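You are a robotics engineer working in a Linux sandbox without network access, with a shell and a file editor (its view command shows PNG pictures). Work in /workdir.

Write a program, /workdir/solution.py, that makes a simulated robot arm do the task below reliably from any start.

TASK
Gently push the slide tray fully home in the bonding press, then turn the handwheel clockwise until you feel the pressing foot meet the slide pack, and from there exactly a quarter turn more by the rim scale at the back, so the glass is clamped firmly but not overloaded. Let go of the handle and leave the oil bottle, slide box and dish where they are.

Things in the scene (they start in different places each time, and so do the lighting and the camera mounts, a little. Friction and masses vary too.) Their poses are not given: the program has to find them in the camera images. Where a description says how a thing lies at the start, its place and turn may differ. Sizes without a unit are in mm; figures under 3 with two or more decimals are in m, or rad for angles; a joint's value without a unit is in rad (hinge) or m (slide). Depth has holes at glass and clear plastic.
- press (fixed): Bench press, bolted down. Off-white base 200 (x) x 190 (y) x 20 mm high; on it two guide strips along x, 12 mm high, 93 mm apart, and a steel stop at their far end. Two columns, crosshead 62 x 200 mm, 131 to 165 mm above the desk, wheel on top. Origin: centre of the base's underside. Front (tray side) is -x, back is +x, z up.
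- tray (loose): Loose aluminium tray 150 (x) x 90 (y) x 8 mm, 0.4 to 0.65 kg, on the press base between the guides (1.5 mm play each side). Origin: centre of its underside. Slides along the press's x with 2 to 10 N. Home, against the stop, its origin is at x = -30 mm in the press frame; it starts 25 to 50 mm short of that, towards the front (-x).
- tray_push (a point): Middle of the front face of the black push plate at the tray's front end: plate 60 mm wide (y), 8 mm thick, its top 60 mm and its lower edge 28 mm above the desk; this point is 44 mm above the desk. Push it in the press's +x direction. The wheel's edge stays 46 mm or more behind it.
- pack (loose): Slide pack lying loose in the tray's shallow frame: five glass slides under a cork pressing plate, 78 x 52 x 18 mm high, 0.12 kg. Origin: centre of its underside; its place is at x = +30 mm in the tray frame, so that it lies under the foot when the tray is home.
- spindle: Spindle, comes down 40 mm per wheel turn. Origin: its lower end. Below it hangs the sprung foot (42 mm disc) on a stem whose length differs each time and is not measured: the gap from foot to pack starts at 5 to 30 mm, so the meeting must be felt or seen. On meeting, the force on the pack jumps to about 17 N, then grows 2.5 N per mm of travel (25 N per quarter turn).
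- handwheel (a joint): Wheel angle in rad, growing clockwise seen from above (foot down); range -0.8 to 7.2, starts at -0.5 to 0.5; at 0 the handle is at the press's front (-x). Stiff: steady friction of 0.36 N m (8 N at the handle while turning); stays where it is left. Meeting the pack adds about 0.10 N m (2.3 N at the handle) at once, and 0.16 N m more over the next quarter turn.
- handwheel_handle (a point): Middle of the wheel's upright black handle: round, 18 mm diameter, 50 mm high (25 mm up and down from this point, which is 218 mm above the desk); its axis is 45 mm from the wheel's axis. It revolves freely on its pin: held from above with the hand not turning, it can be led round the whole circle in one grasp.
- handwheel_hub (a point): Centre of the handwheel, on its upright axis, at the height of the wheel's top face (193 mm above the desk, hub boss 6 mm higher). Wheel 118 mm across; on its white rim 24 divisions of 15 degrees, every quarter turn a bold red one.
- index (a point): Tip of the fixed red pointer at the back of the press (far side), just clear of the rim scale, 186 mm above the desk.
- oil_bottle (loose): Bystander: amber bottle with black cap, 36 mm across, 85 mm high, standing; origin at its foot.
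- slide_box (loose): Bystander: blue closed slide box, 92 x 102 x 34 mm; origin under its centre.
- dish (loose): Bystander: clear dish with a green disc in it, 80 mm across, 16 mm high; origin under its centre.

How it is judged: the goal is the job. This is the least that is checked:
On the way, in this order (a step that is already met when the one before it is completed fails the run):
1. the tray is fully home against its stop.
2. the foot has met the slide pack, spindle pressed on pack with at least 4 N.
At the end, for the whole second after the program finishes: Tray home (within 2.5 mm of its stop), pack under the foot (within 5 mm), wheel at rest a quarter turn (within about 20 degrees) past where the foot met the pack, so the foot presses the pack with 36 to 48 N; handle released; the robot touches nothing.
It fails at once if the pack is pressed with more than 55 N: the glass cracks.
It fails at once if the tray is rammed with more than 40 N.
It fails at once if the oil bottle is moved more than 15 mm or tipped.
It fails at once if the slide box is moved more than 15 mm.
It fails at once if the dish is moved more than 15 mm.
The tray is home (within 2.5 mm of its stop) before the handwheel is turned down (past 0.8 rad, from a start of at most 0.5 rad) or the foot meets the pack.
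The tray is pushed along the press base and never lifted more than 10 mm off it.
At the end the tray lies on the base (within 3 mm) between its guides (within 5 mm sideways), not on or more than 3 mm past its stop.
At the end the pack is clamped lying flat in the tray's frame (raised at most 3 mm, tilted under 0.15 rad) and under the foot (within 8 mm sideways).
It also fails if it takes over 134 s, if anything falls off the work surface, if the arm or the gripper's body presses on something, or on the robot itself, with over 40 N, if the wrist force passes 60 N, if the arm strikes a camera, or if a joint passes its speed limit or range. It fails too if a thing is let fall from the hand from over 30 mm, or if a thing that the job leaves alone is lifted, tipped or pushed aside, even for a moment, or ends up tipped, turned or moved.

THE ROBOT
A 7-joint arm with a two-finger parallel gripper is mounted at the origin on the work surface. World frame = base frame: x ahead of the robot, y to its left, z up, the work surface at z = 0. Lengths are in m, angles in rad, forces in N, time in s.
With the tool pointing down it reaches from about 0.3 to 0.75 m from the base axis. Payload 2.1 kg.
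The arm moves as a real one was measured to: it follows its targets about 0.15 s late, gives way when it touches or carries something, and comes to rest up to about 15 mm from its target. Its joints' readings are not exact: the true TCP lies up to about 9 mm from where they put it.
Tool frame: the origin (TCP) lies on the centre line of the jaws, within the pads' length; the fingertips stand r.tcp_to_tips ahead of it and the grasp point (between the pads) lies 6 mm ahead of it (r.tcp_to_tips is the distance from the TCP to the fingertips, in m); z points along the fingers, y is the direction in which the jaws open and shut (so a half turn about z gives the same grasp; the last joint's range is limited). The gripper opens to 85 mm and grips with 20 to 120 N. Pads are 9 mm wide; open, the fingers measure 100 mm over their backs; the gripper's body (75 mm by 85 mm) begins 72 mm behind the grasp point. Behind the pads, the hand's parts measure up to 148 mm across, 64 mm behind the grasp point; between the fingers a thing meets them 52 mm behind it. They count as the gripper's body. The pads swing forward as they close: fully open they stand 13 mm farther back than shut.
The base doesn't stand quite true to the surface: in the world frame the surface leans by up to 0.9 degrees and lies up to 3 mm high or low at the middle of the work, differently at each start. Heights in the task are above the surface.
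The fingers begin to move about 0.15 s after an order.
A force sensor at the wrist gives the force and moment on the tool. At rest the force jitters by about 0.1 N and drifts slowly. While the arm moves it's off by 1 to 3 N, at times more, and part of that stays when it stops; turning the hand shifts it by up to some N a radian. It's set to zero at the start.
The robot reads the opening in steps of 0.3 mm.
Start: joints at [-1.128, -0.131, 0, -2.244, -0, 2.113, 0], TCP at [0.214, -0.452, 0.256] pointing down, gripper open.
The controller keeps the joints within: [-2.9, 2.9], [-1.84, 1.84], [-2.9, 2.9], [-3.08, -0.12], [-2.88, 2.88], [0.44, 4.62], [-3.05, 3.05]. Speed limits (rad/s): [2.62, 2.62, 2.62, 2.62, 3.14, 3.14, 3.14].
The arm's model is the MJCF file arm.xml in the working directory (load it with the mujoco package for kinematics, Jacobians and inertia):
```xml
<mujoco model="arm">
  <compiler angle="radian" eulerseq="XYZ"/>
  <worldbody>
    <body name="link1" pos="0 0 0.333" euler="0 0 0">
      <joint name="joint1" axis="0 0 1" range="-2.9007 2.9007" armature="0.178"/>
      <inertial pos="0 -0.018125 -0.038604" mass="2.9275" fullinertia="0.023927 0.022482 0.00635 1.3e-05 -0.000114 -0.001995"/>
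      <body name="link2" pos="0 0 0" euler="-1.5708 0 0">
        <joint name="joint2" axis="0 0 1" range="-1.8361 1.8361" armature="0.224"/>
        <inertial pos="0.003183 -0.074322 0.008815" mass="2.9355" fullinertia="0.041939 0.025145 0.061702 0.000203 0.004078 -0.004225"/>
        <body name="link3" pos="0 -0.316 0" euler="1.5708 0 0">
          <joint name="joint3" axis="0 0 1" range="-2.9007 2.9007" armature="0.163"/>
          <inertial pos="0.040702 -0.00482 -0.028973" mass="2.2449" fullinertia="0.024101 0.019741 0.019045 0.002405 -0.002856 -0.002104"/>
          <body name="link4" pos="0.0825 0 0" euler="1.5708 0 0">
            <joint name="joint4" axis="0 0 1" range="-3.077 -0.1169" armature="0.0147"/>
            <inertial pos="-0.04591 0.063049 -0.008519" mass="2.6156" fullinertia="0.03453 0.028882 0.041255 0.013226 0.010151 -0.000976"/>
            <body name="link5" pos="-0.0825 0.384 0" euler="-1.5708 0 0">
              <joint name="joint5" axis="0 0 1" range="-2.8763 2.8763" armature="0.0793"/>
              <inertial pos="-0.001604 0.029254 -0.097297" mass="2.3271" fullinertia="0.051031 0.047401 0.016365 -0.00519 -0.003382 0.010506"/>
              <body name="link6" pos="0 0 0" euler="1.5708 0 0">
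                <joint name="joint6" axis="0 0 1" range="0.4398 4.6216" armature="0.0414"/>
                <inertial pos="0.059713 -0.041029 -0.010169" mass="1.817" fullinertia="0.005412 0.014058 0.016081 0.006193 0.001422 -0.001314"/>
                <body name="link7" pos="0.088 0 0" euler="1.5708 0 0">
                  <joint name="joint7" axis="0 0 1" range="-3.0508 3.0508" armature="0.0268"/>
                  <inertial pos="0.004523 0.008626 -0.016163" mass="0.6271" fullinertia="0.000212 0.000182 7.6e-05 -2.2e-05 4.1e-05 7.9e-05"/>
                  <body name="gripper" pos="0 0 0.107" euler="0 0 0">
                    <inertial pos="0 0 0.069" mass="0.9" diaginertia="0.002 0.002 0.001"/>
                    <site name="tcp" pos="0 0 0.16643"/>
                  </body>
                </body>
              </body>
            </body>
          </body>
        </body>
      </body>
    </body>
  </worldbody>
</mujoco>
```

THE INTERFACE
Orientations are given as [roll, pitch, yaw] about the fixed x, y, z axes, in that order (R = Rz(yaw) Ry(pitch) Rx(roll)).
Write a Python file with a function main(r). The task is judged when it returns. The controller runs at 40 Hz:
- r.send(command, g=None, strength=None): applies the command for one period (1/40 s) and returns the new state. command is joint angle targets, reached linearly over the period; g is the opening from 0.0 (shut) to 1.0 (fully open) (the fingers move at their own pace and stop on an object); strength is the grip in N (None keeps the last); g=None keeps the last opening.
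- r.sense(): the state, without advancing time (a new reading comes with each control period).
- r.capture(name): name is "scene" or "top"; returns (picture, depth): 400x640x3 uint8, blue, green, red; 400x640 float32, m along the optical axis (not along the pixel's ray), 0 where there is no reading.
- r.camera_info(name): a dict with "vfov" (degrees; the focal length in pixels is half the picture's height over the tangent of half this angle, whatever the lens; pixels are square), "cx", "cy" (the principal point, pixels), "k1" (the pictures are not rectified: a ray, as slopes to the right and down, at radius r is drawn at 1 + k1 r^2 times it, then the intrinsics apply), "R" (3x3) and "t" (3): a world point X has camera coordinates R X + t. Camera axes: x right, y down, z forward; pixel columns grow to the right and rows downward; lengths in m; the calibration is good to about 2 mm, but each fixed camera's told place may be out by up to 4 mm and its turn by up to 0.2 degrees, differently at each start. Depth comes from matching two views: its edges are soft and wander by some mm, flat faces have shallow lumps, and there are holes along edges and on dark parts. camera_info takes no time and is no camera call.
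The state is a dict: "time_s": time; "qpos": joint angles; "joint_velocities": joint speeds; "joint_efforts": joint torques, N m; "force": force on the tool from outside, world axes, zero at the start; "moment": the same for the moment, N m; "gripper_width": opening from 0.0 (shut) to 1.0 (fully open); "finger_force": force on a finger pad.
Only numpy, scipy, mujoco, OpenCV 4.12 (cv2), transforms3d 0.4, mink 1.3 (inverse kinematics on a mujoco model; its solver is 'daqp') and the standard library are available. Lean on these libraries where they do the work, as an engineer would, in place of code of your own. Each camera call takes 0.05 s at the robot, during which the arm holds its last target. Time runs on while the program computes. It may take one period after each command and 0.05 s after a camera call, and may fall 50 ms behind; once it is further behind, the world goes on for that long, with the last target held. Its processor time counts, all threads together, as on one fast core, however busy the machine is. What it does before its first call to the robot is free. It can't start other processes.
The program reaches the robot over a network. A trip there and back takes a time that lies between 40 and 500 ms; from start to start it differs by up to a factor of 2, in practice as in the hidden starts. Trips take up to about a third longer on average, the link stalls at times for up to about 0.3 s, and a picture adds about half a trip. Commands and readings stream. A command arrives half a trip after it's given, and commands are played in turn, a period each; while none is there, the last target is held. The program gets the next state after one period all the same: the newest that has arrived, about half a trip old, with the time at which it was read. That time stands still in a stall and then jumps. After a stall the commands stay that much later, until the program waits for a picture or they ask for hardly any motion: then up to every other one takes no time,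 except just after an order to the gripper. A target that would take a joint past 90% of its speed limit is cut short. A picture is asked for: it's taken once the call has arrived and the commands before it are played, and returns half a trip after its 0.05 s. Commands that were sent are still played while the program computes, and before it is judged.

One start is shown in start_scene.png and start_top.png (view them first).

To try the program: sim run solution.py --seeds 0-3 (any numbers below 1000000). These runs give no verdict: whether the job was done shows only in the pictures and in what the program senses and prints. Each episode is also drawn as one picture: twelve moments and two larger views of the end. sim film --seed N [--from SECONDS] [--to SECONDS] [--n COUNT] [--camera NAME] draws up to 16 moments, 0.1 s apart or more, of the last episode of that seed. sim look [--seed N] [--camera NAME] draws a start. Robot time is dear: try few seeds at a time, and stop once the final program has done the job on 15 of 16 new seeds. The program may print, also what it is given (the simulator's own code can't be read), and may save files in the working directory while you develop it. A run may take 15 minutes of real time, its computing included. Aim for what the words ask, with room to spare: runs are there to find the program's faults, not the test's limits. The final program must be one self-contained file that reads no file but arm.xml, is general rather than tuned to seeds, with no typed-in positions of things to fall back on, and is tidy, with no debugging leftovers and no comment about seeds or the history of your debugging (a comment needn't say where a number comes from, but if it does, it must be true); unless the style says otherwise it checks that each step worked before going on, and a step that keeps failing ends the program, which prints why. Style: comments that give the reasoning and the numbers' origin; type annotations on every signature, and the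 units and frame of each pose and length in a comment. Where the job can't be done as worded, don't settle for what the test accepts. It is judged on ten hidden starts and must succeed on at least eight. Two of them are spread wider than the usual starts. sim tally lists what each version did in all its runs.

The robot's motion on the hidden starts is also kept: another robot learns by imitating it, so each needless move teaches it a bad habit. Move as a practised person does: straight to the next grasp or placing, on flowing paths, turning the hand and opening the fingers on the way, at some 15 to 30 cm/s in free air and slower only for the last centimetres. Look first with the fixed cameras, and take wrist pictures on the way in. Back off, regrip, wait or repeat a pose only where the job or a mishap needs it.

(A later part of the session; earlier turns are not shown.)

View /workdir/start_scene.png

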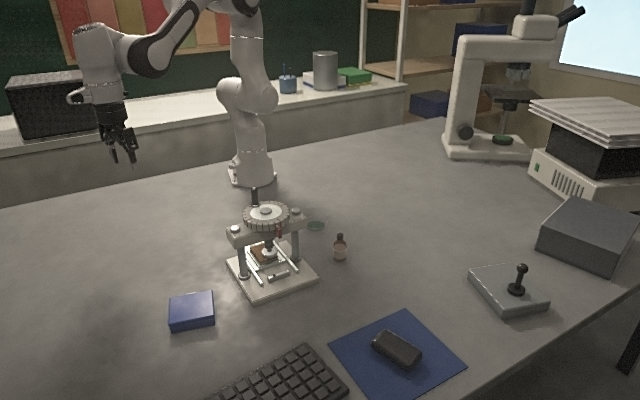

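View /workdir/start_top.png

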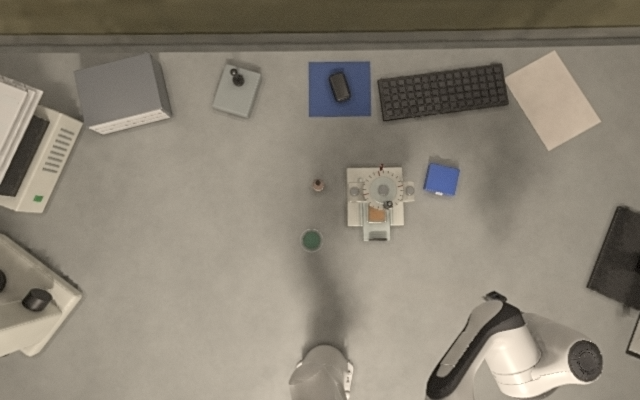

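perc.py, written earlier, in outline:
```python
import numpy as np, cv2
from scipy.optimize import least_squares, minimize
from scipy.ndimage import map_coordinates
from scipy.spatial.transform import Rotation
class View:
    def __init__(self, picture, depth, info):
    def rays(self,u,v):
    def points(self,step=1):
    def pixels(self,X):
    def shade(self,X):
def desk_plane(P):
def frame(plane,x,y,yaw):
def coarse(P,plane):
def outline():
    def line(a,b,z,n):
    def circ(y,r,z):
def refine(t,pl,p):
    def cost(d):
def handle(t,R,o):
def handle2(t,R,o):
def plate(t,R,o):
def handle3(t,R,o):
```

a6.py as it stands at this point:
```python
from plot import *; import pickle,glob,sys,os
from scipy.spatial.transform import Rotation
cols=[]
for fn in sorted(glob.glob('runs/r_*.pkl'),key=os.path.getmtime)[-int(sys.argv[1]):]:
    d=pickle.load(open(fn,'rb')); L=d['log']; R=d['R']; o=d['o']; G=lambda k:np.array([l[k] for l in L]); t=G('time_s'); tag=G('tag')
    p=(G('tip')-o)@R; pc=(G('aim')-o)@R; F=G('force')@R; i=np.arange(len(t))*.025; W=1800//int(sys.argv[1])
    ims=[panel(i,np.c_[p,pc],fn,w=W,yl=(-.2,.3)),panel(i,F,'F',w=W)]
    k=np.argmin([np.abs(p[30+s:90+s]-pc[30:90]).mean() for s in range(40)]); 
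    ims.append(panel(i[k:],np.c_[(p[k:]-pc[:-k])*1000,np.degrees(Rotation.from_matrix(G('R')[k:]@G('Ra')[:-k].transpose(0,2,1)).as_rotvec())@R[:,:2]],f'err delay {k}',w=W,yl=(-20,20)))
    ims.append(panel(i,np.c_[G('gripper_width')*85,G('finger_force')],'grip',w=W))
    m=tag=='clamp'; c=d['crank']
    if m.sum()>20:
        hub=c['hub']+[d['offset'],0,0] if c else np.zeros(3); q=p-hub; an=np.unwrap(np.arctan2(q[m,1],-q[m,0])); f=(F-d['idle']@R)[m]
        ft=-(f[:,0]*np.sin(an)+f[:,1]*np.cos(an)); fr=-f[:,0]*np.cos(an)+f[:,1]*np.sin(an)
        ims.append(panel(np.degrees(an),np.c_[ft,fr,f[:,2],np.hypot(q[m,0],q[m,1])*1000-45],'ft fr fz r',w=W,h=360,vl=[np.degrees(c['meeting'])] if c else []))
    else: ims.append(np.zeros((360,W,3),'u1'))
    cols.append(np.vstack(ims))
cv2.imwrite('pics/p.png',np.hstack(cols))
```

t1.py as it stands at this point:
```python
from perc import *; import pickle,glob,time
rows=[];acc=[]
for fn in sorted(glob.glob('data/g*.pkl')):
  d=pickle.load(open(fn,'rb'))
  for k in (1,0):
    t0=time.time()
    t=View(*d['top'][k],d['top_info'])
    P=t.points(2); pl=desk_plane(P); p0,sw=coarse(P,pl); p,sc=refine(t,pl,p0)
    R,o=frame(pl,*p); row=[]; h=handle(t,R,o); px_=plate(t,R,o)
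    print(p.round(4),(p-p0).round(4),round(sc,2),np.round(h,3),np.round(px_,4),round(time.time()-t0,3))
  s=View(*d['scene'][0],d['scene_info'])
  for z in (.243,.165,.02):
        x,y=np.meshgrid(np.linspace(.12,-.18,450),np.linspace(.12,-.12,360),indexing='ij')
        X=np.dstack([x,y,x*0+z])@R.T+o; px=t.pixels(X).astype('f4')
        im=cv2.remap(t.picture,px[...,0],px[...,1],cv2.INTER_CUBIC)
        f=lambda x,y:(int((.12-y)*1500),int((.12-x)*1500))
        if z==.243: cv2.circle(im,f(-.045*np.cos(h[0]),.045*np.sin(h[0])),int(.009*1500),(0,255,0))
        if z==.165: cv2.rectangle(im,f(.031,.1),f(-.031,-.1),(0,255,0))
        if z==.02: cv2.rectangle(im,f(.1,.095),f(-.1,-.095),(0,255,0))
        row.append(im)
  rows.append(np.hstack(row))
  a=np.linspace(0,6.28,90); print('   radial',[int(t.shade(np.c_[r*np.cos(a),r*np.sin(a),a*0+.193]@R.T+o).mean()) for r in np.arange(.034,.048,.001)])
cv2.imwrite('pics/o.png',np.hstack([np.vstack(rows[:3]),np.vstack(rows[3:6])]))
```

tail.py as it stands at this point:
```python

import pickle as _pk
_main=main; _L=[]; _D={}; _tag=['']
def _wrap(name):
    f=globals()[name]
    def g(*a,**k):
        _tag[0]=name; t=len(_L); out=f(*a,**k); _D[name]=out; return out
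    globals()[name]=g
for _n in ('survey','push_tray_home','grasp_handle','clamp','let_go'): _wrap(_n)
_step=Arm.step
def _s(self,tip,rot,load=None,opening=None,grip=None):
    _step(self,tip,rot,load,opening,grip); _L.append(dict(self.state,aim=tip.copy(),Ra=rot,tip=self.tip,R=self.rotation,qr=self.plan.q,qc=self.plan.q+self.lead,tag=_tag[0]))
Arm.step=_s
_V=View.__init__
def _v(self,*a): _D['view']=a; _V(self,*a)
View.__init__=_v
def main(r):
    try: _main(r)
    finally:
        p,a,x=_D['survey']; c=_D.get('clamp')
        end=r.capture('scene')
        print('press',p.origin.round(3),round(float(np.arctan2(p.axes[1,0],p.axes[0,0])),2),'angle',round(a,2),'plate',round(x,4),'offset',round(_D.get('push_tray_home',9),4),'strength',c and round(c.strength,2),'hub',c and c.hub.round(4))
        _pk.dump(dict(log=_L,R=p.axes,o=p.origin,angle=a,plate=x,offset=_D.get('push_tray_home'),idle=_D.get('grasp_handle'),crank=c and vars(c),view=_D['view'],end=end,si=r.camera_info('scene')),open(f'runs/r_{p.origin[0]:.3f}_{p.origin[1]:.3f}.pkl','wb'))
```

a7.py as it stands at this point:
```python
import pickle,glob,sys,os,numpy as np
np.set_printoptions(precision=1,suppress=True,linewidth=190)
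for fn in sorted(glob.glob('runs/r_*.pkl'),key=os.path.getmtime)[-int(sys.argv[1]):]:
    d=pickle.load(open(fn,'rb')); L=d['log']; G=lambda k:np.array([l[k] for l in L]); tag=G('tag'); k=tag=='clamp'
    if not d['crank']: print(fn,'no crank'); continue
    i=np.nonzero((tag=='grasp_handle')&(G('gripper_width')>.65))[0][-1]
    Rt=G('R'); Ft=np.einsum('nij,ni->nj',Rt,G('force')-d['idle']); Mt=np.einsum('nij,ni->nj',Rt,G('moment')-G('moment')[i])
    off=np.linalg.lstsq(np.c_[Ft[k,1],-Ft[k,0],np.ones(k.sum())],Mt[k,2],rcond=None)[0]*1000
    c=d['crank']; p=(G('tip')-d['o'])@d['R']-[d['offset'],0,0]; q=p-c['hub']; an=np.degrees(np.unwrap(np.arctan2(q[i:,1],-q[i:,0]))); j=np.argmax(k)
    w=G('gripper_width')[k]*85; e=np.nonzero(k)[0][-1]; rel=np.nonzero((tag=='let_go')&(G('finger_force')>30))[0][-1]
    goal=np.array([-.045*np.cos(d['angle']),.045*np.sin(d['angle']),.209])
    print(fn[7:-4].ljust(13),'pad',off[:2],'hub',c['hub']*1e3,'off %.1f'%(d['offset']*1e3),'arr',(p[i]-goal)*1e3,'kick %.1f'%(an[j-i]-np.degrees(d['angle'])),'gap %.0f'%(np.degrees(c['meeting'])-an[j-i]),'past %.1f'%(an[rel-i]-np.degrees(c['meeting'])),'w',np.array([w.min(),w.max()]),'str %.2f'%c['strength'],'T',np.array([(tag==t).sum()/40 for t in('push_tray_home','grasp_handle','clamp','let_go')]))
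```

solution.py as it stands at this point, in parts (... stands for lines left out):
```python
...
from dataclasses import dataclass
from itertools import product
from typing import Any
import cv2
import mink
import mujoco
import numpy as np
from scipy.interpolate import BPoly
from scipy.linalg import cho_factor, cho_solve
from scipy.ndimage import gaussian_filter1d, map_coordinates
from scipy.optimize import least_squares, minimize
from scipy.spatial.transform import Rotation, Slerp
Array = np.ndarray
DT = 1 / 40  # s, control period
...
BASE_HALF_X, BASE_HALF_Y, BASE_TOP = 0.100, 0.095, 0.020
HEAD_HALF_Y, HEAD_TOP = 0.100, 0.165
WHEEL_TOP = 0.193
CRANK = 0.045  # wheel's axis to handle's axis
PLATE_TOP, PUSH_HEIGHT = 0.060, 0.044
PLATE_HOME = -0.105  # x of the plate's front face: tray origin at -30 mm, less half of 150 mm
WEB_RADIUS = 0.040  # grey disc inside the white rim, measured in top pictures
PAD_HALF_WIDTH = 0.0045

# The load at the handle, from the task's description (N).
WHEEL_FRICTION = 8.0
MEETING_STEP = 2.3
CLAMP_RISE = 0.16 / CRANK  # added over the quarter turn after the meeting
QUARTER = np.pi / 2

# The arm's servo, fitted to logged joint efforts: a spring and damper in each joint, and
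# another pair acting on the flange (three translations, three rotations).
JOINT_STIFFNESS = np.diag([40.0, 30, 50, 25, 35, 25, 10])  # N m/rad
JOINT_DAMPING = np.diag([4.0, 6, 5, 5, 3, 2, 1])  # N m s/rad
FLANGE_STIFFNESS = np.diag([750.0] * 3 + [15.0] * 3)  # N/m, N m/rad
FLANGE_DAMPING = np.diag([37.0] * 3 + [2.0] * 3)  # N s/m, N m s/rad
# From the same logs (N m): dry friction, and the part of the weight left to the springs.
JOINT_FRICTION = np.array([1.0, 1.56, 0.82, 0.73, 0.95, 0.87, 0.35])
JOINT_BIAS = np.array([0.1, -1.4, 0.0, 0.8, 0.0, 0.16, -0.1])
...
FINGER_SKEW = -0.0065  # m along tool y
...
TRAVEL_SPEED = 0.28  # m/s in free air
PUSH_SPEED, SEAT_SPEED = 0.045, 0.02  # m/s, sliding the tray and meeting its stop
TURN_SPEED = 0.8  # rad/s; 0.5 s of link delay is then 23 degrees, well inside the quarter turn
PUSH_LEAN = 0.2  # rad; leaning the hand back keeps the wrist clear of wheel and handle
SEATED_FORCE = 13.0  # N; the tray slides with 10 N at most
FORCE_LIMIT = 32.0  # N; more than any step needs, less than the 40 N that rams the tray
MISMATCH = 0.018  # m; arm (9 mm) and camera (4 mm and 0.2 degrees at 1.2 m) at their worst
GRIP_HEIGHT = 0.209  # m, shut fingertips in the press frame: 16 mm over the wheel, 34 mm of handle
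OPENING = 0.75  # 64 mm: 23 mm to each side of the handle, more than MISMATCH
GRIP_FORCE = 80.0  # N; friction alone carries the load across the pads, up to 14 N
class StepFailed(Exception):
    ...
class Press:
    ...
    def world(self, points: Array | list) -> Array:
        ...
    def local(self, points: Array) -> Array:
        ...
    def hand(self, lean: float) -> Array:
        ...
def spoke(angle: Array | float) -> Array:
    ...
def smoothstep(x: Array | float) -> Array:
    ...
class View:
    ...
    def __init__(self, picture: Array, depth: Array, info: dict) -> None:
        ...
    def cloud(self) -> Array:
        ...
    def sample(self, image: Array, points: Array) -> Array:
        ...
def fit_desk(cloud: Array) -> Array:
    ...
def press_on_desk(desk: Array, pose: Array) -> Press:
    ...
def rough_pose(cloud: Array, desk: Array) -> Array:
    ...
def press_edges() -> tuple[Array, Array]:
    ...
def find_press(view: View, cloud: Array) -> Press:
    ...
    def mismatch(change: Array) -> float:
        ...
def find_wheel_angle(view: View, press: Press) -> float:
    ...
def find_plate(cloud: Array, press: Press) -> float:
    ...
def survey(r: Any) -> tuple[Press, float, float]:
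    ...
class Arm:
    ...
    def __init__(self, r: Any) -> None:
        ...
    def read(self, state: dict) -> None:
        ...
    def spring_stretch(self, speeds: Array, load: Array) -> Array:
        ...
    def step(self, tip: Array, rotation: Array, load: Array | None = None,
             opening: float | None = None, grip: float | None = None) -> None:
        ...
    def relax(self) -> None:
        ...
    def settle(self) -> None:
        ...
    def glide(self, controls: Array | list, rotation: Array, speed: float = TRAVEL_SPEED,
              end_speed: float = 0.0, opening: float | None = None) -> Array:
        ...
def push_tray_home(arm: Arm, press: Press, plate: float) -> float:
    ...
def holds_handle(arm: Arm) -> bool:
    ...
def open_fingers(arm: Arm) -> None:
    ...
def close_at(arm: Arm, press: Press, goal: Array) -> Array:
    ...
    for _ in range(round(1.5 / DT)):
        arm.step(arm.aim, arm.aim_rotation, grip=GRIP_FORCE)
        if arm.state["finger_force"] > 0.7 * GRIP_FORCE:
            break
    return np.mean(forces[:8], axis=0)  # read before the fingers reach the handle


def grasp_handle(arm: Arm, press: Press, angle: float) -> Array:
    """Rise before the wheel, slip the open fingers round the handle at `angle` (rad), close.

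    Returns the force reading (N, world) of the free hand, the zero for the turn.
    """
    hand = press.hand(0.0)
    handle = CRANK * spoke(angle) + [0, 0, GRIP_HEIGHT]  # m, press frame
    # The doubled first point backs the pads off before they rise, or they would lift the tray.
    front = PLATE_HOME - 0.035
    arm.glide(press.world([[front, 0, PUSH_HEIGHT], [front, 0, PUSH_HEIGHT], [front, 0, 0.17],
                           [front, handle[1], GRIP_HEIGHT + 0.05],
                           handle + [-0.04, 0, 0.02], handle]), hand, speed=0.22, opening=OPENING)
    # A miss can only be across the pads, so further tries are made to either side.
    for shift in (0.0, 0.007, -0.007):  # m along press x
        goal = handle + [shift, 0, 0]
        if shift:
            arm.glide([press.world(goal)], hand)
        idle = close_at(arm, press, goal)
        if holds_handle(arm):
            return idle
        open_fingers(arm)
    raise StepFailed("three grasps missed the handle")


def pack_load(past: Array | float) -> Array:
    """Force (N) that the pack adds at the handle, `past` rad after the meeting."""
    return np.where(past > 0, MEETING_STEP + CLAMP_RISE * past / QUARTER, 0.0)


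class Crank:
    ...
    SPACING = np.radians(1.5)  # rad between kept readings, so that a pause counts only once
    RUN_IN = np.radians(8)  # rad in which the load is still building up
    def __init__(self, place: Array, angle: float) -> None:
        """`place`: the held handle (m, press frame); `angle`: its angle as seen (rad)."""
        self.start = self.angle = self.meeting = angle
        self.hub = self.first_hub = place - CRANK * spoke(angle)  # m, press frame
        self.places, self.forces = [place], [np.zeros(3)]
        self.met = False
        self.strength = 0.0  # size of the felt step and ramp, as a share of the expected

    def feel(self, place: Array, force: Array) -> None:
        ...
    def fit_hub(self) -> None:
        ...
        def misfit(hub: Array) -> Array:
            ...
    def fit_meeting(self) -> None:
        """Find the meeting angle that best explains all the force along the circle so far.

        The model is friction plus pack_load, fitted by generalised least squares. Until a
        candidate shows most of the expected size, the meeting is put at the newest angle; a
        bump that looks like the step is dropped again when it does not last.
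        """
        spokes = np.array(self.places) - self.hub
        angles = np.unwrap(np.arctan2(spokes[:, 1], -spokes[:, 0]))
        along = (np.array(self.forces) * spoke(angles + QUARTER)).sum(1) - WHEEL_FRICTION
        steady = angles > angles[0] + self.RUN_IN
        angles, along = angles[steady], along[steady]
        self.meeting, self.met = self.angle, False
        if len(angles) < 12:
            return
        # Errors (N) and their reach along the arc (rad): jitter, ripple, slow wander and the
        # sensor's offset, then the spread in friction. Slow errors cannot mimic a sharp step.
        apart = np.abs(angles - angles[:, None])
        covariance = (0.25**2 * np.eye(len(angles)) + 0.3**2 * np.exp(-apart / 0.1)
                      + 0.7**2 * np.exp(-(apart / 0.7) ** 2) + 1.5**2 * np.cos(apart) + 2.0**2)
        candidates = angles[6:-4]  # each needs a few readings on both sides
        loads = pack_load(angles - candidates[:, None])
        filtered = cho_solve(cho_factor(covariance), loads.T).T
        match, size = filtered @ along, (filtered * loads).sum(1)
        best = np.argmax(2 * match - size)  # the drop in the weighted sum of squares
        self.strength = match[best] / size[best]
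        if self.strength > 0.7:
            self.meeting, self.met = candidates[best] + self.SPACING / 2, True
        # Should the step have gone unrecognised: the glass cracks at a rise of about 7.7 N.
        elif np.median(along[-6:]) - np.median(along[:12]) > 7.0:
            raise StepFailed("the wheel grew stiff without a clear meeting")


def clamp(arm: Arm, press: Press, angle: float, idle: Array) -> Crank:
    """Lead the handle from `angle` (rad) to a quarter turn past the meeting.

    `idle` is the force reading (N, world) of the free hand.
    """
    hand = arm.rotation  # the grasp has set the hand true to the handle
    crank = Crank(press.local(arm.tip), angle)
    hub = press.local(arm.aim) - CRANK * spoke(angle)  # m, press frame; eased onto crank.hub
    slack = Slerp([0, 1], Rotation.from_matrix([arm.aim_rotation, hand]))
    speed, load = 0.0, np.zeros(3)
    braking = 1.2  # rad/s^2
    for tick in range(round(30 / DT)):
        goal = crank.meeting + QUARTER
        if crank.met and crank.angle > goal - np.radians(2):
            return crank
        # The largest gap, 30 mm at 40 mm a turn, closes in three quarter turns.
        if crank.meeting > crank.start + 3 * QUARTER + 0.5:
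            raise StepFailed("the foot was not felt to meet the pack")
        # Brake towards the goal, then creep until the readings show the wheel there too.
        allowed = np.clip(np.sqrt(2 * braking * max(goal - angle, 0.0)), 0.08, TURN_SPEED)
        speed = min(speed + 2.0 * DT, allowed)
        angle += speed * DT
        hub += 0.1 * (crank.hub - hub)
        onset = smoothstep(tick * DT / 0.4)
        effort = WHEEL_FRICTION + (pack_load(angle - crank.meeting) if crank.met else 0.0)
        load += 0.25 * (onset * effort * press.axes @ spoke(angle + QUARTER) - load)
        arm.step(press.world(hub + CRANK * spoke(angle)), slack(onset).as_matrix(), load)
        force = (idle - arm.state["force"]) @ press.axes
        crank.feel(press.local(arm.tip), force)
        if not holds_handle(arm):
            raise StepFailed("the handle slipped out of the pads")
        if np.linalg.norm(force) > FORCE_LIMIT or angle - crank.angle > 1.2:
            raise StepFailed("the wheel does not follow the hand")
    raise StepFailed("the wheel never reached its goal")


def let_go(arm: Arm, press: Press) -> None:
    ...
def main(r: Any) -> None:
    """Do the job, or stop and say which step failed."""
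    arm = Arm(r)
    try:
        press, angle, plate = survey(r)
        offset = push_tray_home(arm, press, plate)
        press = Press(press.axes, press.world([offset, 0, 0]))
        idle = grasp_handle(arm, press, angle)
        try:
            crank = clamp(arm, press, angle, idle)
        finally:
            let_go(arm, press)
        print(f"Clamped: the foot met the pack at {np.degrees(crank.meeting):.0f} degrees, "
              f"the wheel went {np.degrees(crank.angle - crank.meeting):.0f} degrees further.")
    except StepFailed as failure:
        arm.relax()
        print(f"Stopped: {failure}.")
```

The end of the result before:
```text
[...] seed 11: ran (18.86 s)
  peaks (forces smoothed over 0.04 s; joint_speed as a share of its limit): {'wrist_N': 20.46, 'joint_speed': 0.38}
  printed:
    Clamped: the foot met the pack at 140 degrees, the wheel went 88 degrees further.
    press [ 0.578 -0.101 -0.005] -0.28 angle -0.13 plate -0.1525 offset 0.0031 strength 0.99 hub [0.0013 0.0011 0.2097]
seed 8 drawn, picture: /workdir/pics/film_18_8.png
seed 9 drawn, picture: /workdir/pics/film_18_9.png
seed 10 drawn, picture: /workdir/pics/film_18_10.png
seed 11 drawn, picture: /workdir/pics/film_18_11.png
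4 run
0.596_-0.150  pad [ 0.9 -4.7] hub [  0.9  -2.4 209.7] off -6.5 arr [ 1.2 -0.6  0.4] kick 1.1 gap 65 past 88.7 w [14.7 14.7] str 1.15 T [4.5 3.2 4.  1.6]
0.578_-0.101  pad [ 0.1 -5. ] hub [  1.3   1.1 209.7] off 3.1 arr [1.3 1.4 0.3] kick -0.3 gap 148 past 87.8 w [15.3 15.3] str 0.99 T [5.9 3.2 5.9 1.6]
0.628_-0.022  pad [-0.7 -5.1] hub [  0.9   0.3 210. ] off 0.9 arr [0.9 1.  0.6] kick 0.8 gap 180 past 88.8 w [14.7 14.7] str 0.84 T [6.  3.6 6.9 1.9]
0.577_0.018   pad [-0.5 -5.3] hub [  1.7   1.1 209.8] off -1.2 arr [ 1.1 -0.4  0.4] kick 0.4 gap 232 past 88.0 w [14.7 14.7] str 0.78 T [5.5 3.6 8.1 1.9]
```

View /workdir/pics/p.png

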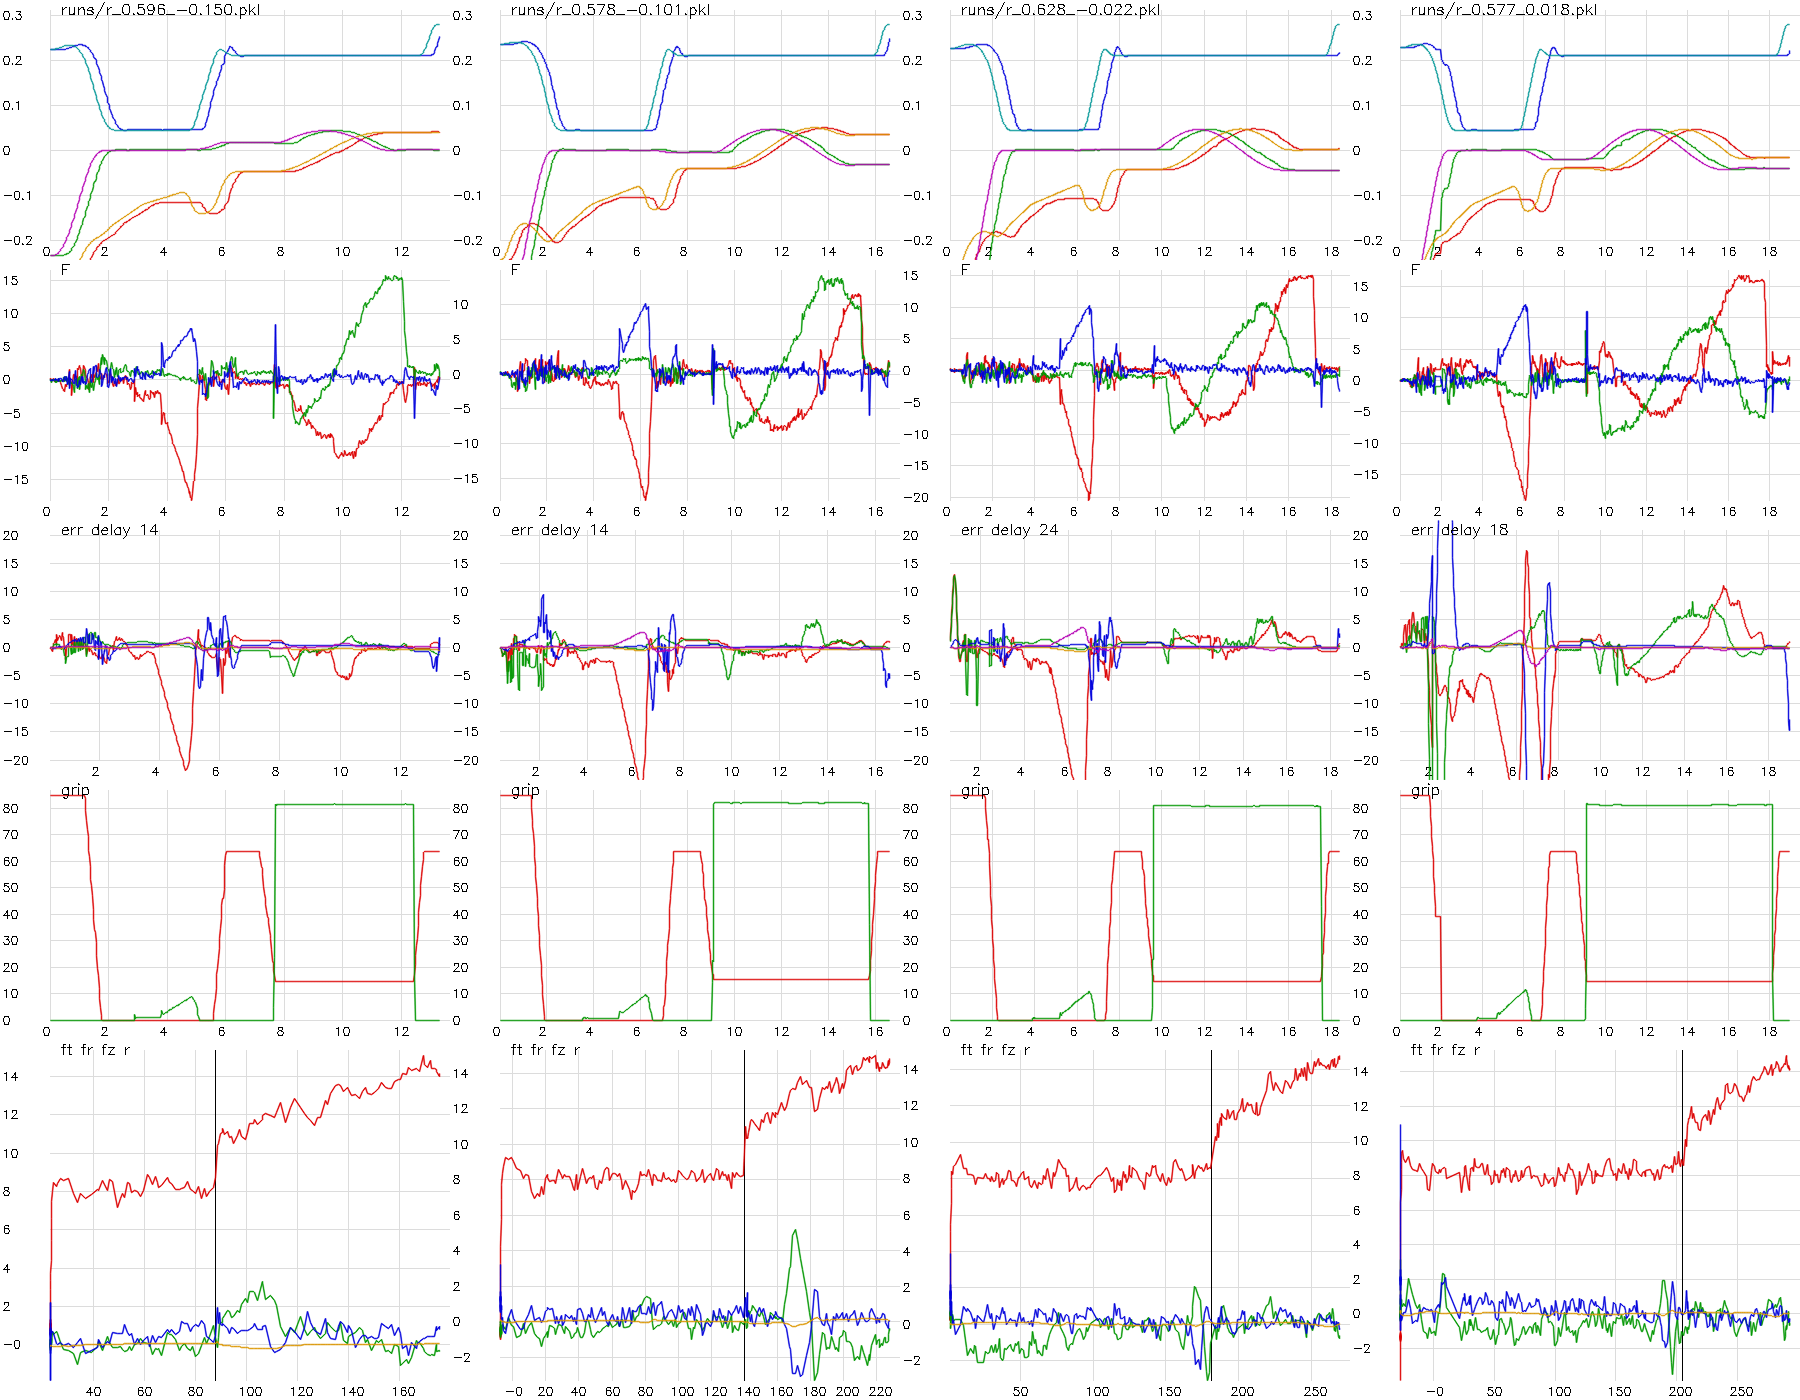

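```bash
cd /workdir; cat > t6.py <<'E'
import solution as S,pickle,glob,numpy as np
np.set_printoptions(precision=2,suppress=True,linewidth=200)
runs=[pickle.load(open(f,'rb')) for f in sorted(glob.glob('runs/*.pkl'))]
for W in (.001,2,3,4.5,6):
    S.pack_load=lambda p:S.MEETING_STEP*np.clip(p/np.radians(W),0,1)+S.CLAMP_RISE*np.maximum(p,0)/S.QUARTER
    out=[]
    for d in runs:
        c=d['crank']; P=np.array(c['places']); F=np.array(c['forces']); cr=S.Crank(P[0],c['start']); pre=[0];post=[]
        for p,f in zip(P[1:],F[1:]):
            cr.feel(p,f)
            if cr.angle<c['meeting']-.03: pre.append(cr.strength)
            if cr.angle>c['meeting']+.35: post.append(cr.strength)
        out.append((max(pre),min(post),post[-1],np.degrees(cr.meeting-c['meeting'])))
    print(W); print(np.array(out).T)
E
OPENBLAS_NUM_THREADS=1 python t6.py
```

```text
0.001
[[0.32 0.44 0.37 0.29 0.26 0.24 0.24 0.33 0.33 0.34]
 [0.96 0.71 0.98 0.86 0.86 1.14 1.13 0.82 0.86 1.03]
 [1.   0.78 0.99 0.86 0.92 1.15 1.16 0.84 0.87 1.03]
 [0.   0.   0.   0.   0.   0.   0.   0.   0.   0.  ]]
2
[[0.32 0.44 0.37 0.28 0.28 0.24 0.24 0.33 0.33 0.34]
 [1.08 0.71 1.02 0.91 0.87 1.15 1.13 0.82 0.86 1.11]
 [1.11 0.78 1.04 0.91 0.93 1.15 1.16 0.84 0.87 1.11]
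 [0.   0.   0.   0.   0.   0.   0.   0.   0.   0.  ]]
3
[[0.31 0.44 0.38 0.28 0.26 0.25 0.28 0.32 0.38 0.41]
 [1.09 0.76 1.1  1.03 0.97 1.26 1.2  0.82 0.93 1.12]
 [1.12 0.82 1.11 1.03 1.03 1.26 1.23 0.84 0.94 1.12]
 [0.   0.   0.   0.   0.   0.   0.   0.   0.   0.  ]]
4.5
[[ 0.29  0.41  0.37  0.36  0.27  0.22  0.31  0.35  0.42  0.42]
 [ 1.11  0.84  1.11  1.07  0.98  1.22  1.35  0.9   0.94  1.11]
 [ 1.15  0.89  1.12  1.07  1.05  1.23  1.37  0.91  0.95  1.11]
 [-1.96  0.    0.    0.    0.    0.    0.    0.    0.    0.  ]]
6
[[ 0.31  0.41  0.4   0.37  0.28  0.24  0.33  0.36  0.46  0.4 ]
 [ 1.2   0.89  1.07  1.08  1.02  1.32  1.39  0.95  0.96  1.12]
 [ 1.24  0.94  1.08  1.08  1.09  1.32  1.41  0.96  0.97  1.12]
 [-3.53  0.   -2.72  0.   -1.95 -2.66  0.    0.   -1.57 -2.02]]
```

```bash
cd /workdir; python - <<'E'
s=open('solution.py').read()
def rep(a,b):
    global s
    assert s.count(a)==1,a
    s=s.replace(a,b)
rep("    return np.where(past > 0, MEETING_STEP + CLAMP_RISE * past / QUARTER, 0.0)",
"""    past = np.maximum(past, 0.0)
    return MEETING_STEP * np.minimum(past / STEP_WIDTH, 1.0) + CLAMP_RISE * past / QUARTER""")
rep("QUARTER = np.pi / 2\n","QUARTER = np.pi / 2\nSTEP_WIDTH = np.radians(4)  # rad over which the step is seen to rise in logged turns\n")
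rep("""        self.strength = match[best] / size[best]
        if self.strength > 0.7:
            self.meeting, self.met = candidates[best] + self.SPACING / 2, True
""","""        # In logged turns noise reached 0.42 of the expected size, real meetings 0.8 or more.
        if match[best] > 0.6 * size[best]:
            self.meeting, self.met = candidates[best], True
""")
rep("        self.strength = 0.0  # size of the felt step and ramp, as a share of the expected\n","")
rep("""        # Brake towards the goal, then creep until the readings show the wheel there too.
        allowed = np.clip(np.sqrt(2 * braking * max(goal - angle, 0.0)), 0.08, TURN_SPEED)
""","""        # Brake towards the goal, plus the 2 degrees by which the loaded hand trails its aim,
        # then creep until the readings show the wheel there too.
        left = max(goal + np.radians(2) - angle, 0.0)
        allowed = np.clip(np.sqrt(2 * braking * left), 0.08, TURN_SPEED)
""")
rep("""            return idle
        open_fingers(arm)""","""            return idle
        print("The pads missed the handle.")
        open_fingers(arm)""")
rep("""        press = Press(press.axes, press.world([offset, 0, 0]))
""","""        print(f"Tray home: it stalled {1000 * offset:+.1f} mm from where the camera put its stop.")
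        press = Press(press.axes, press.world([offset, 0, 0]))
""")
open('solution.py','w').write(s)
E
sed -i "s/'strength',c and round(c.strength,2),//" tail.py; sed -i "s/,'str %.2f'%c\['strength'\]//" a7.py
cat > t7.py <<'E'
import pickle,glob,numpy as np,cv2,solution as S
np.set_printoptions(precision=1,suppress=True,linewidth=200); ims=[]
for fn in sorted(glob.glob('runs/*.pkl')):
    d=pickle.load(open(fn,'rb')); L=d['log']; G=lambda k:np.array([l[k] for l in L]); p=(G('tip')-d['o'])@d['R']; i=np.argmax(G('tag')=='grasp_handle'); F=G('force')@d['R']
    j=i+np.argmax(p[i:,0]<p[i,0]-.002); k=i+np.argmax(p[i:,0]>-.075)
    print('rise before leaving plate %.1f'%((p[j,2]-p[i,2])*1e3),'min Fz %.1f'%(F[i:j+5,2].min()),'z at wheel edge %.0f'%(p[k:,2].min()*1e3),'slide z',p[i-60:i,2].min()*1e3//1,p[i-60:i,2].max()*1e3//1)
    from perc import View
    v=View(*d['end'],d['si']); u,w=v.pixels(d['o']+[0,0,.1]).astype(int); ims.append(cv2.resize(v.picture[w-70:w+55,u-48:u+48],None,fx=4,fy=4,interpolation=cv2.INTER_CUBIC))
cv2.imwrite('pics/o.png',np.vstack([np.hstack(ims[:5]),np.hstack(ims[5:10])]))
E
python t7.py
mv runs runs_a; mkdir runs
sed 's/press.world(\[offset, 0, 0\]))/press.world([offset - 0.005, 0, 0]))/' solution.py | cat - tail.py > dev.py; sim run dev.py --seeds 9
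sed 's/press.world(\[offset, 0, 0\]))/press.world([offset + 0.007, 0, 0]))/' solution.py | cat - tail.py > dev.py; sim run dev.py --seeds 5;  python a7.py 2; python a6.py 2
```

View /workdir/pics/o.png

View /workdir/pics/p.png

```text
rise before leaving plate 0.7 min Fz -3.3 z at wheel edge 208 slide z 44.0 44.0
rise before leaving plate 0.9 min Fz -2.1 z at wheel edge 209 slide z 44.0 44.0
rise before leaving plate 0.8 min Fz -2.5 z at wheel edge 208 slide z 43.0 44.0
rise before leaving plate 0.8 min Fz -2.4 z at wheel edge 208 slide z 43.0 43.0
rise before leaving plate 0.8 min Fz -2.9 z at wheel edge 208 slide z 43.0 44.0
rise before leaving plate 0.4 min Fz -2.2 z at wheel edge 208 slide z 44.0 44.0
rise before leaving plate -0.2 min Fz -1.2 z at wheel edge 208 slide z 44.0 44.0
rise before leaving plate 0.7 min Fz -3.3 z at wheel edge 208 slide z 44.0 44.0
rise before leaving plate 0.7 min Fz -2.2 z at wheel edge 208 slide z 43.0 44.0
rise before leaving plate -0.5 min Fz -0.4 z at wheel edge 208 slide z 44.0 44.0
seed 9: ran (15.47 s)
  peaks (forces smoothed over 0.04 s; joint_speed as a share of its limit): {'wrist_N': 18.74, 'joint_speed': 0.32}
  printed:
    Tray home: it stalled -6.5 mm from where the camera put its stop.
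    Clamped: the foot met the pack at 86 degrees, the wheel went 89 degrees further.
    press [ 0.596 -0.15   0.002] 0.16 angle 0.38 plate -0.1371 offset -0.0065 hub [ 0.0009 -0.0023  0.2097]
seed 9 drawn, picture: /workdir/pics/film_19_9.png
1 run
seed 5: ran (17.39 s)
  peaks (forces smoothed over 0.04 s; joint_speed as a share of its limit): {'wrist_N': 20.24, 'joint_speed': 0.37}
  printed:
    Tray home: it stalled +1.1 mm from where the camera put its stop.
    Clamped: the foot met the pack at 93 degrees, the wheel went 88 degrees further.
    press [0.59  0.026 0.   ] -0.13 angle 0.17 plate -0.151 offset 0.0011 hub [ 0.0011 -0.0009  0.2098]
seed 5 drawn, picture: /workdir/pics/film_20_5.png
1 run
0.596_-0.150  pad [ 5.8 -4.6] hub [  0.9  -2.3 209.7] off -6.5 arr [-3.7 -0.5  0.4] kick -1.2 gap 65 past 90.1 w [14.7 14.7] T [4.5 3.2 4.  1.6]
0.590_0.026   pad [-7.1 -6.2] hub [  1.1  -0.9 209.8] off 1.1 arr [8.2 0.7 0.4] kick 3.2 gap 80 past 89.3 w [13.8 13.8] T [6.1 3.2 4.3 1.6]
```

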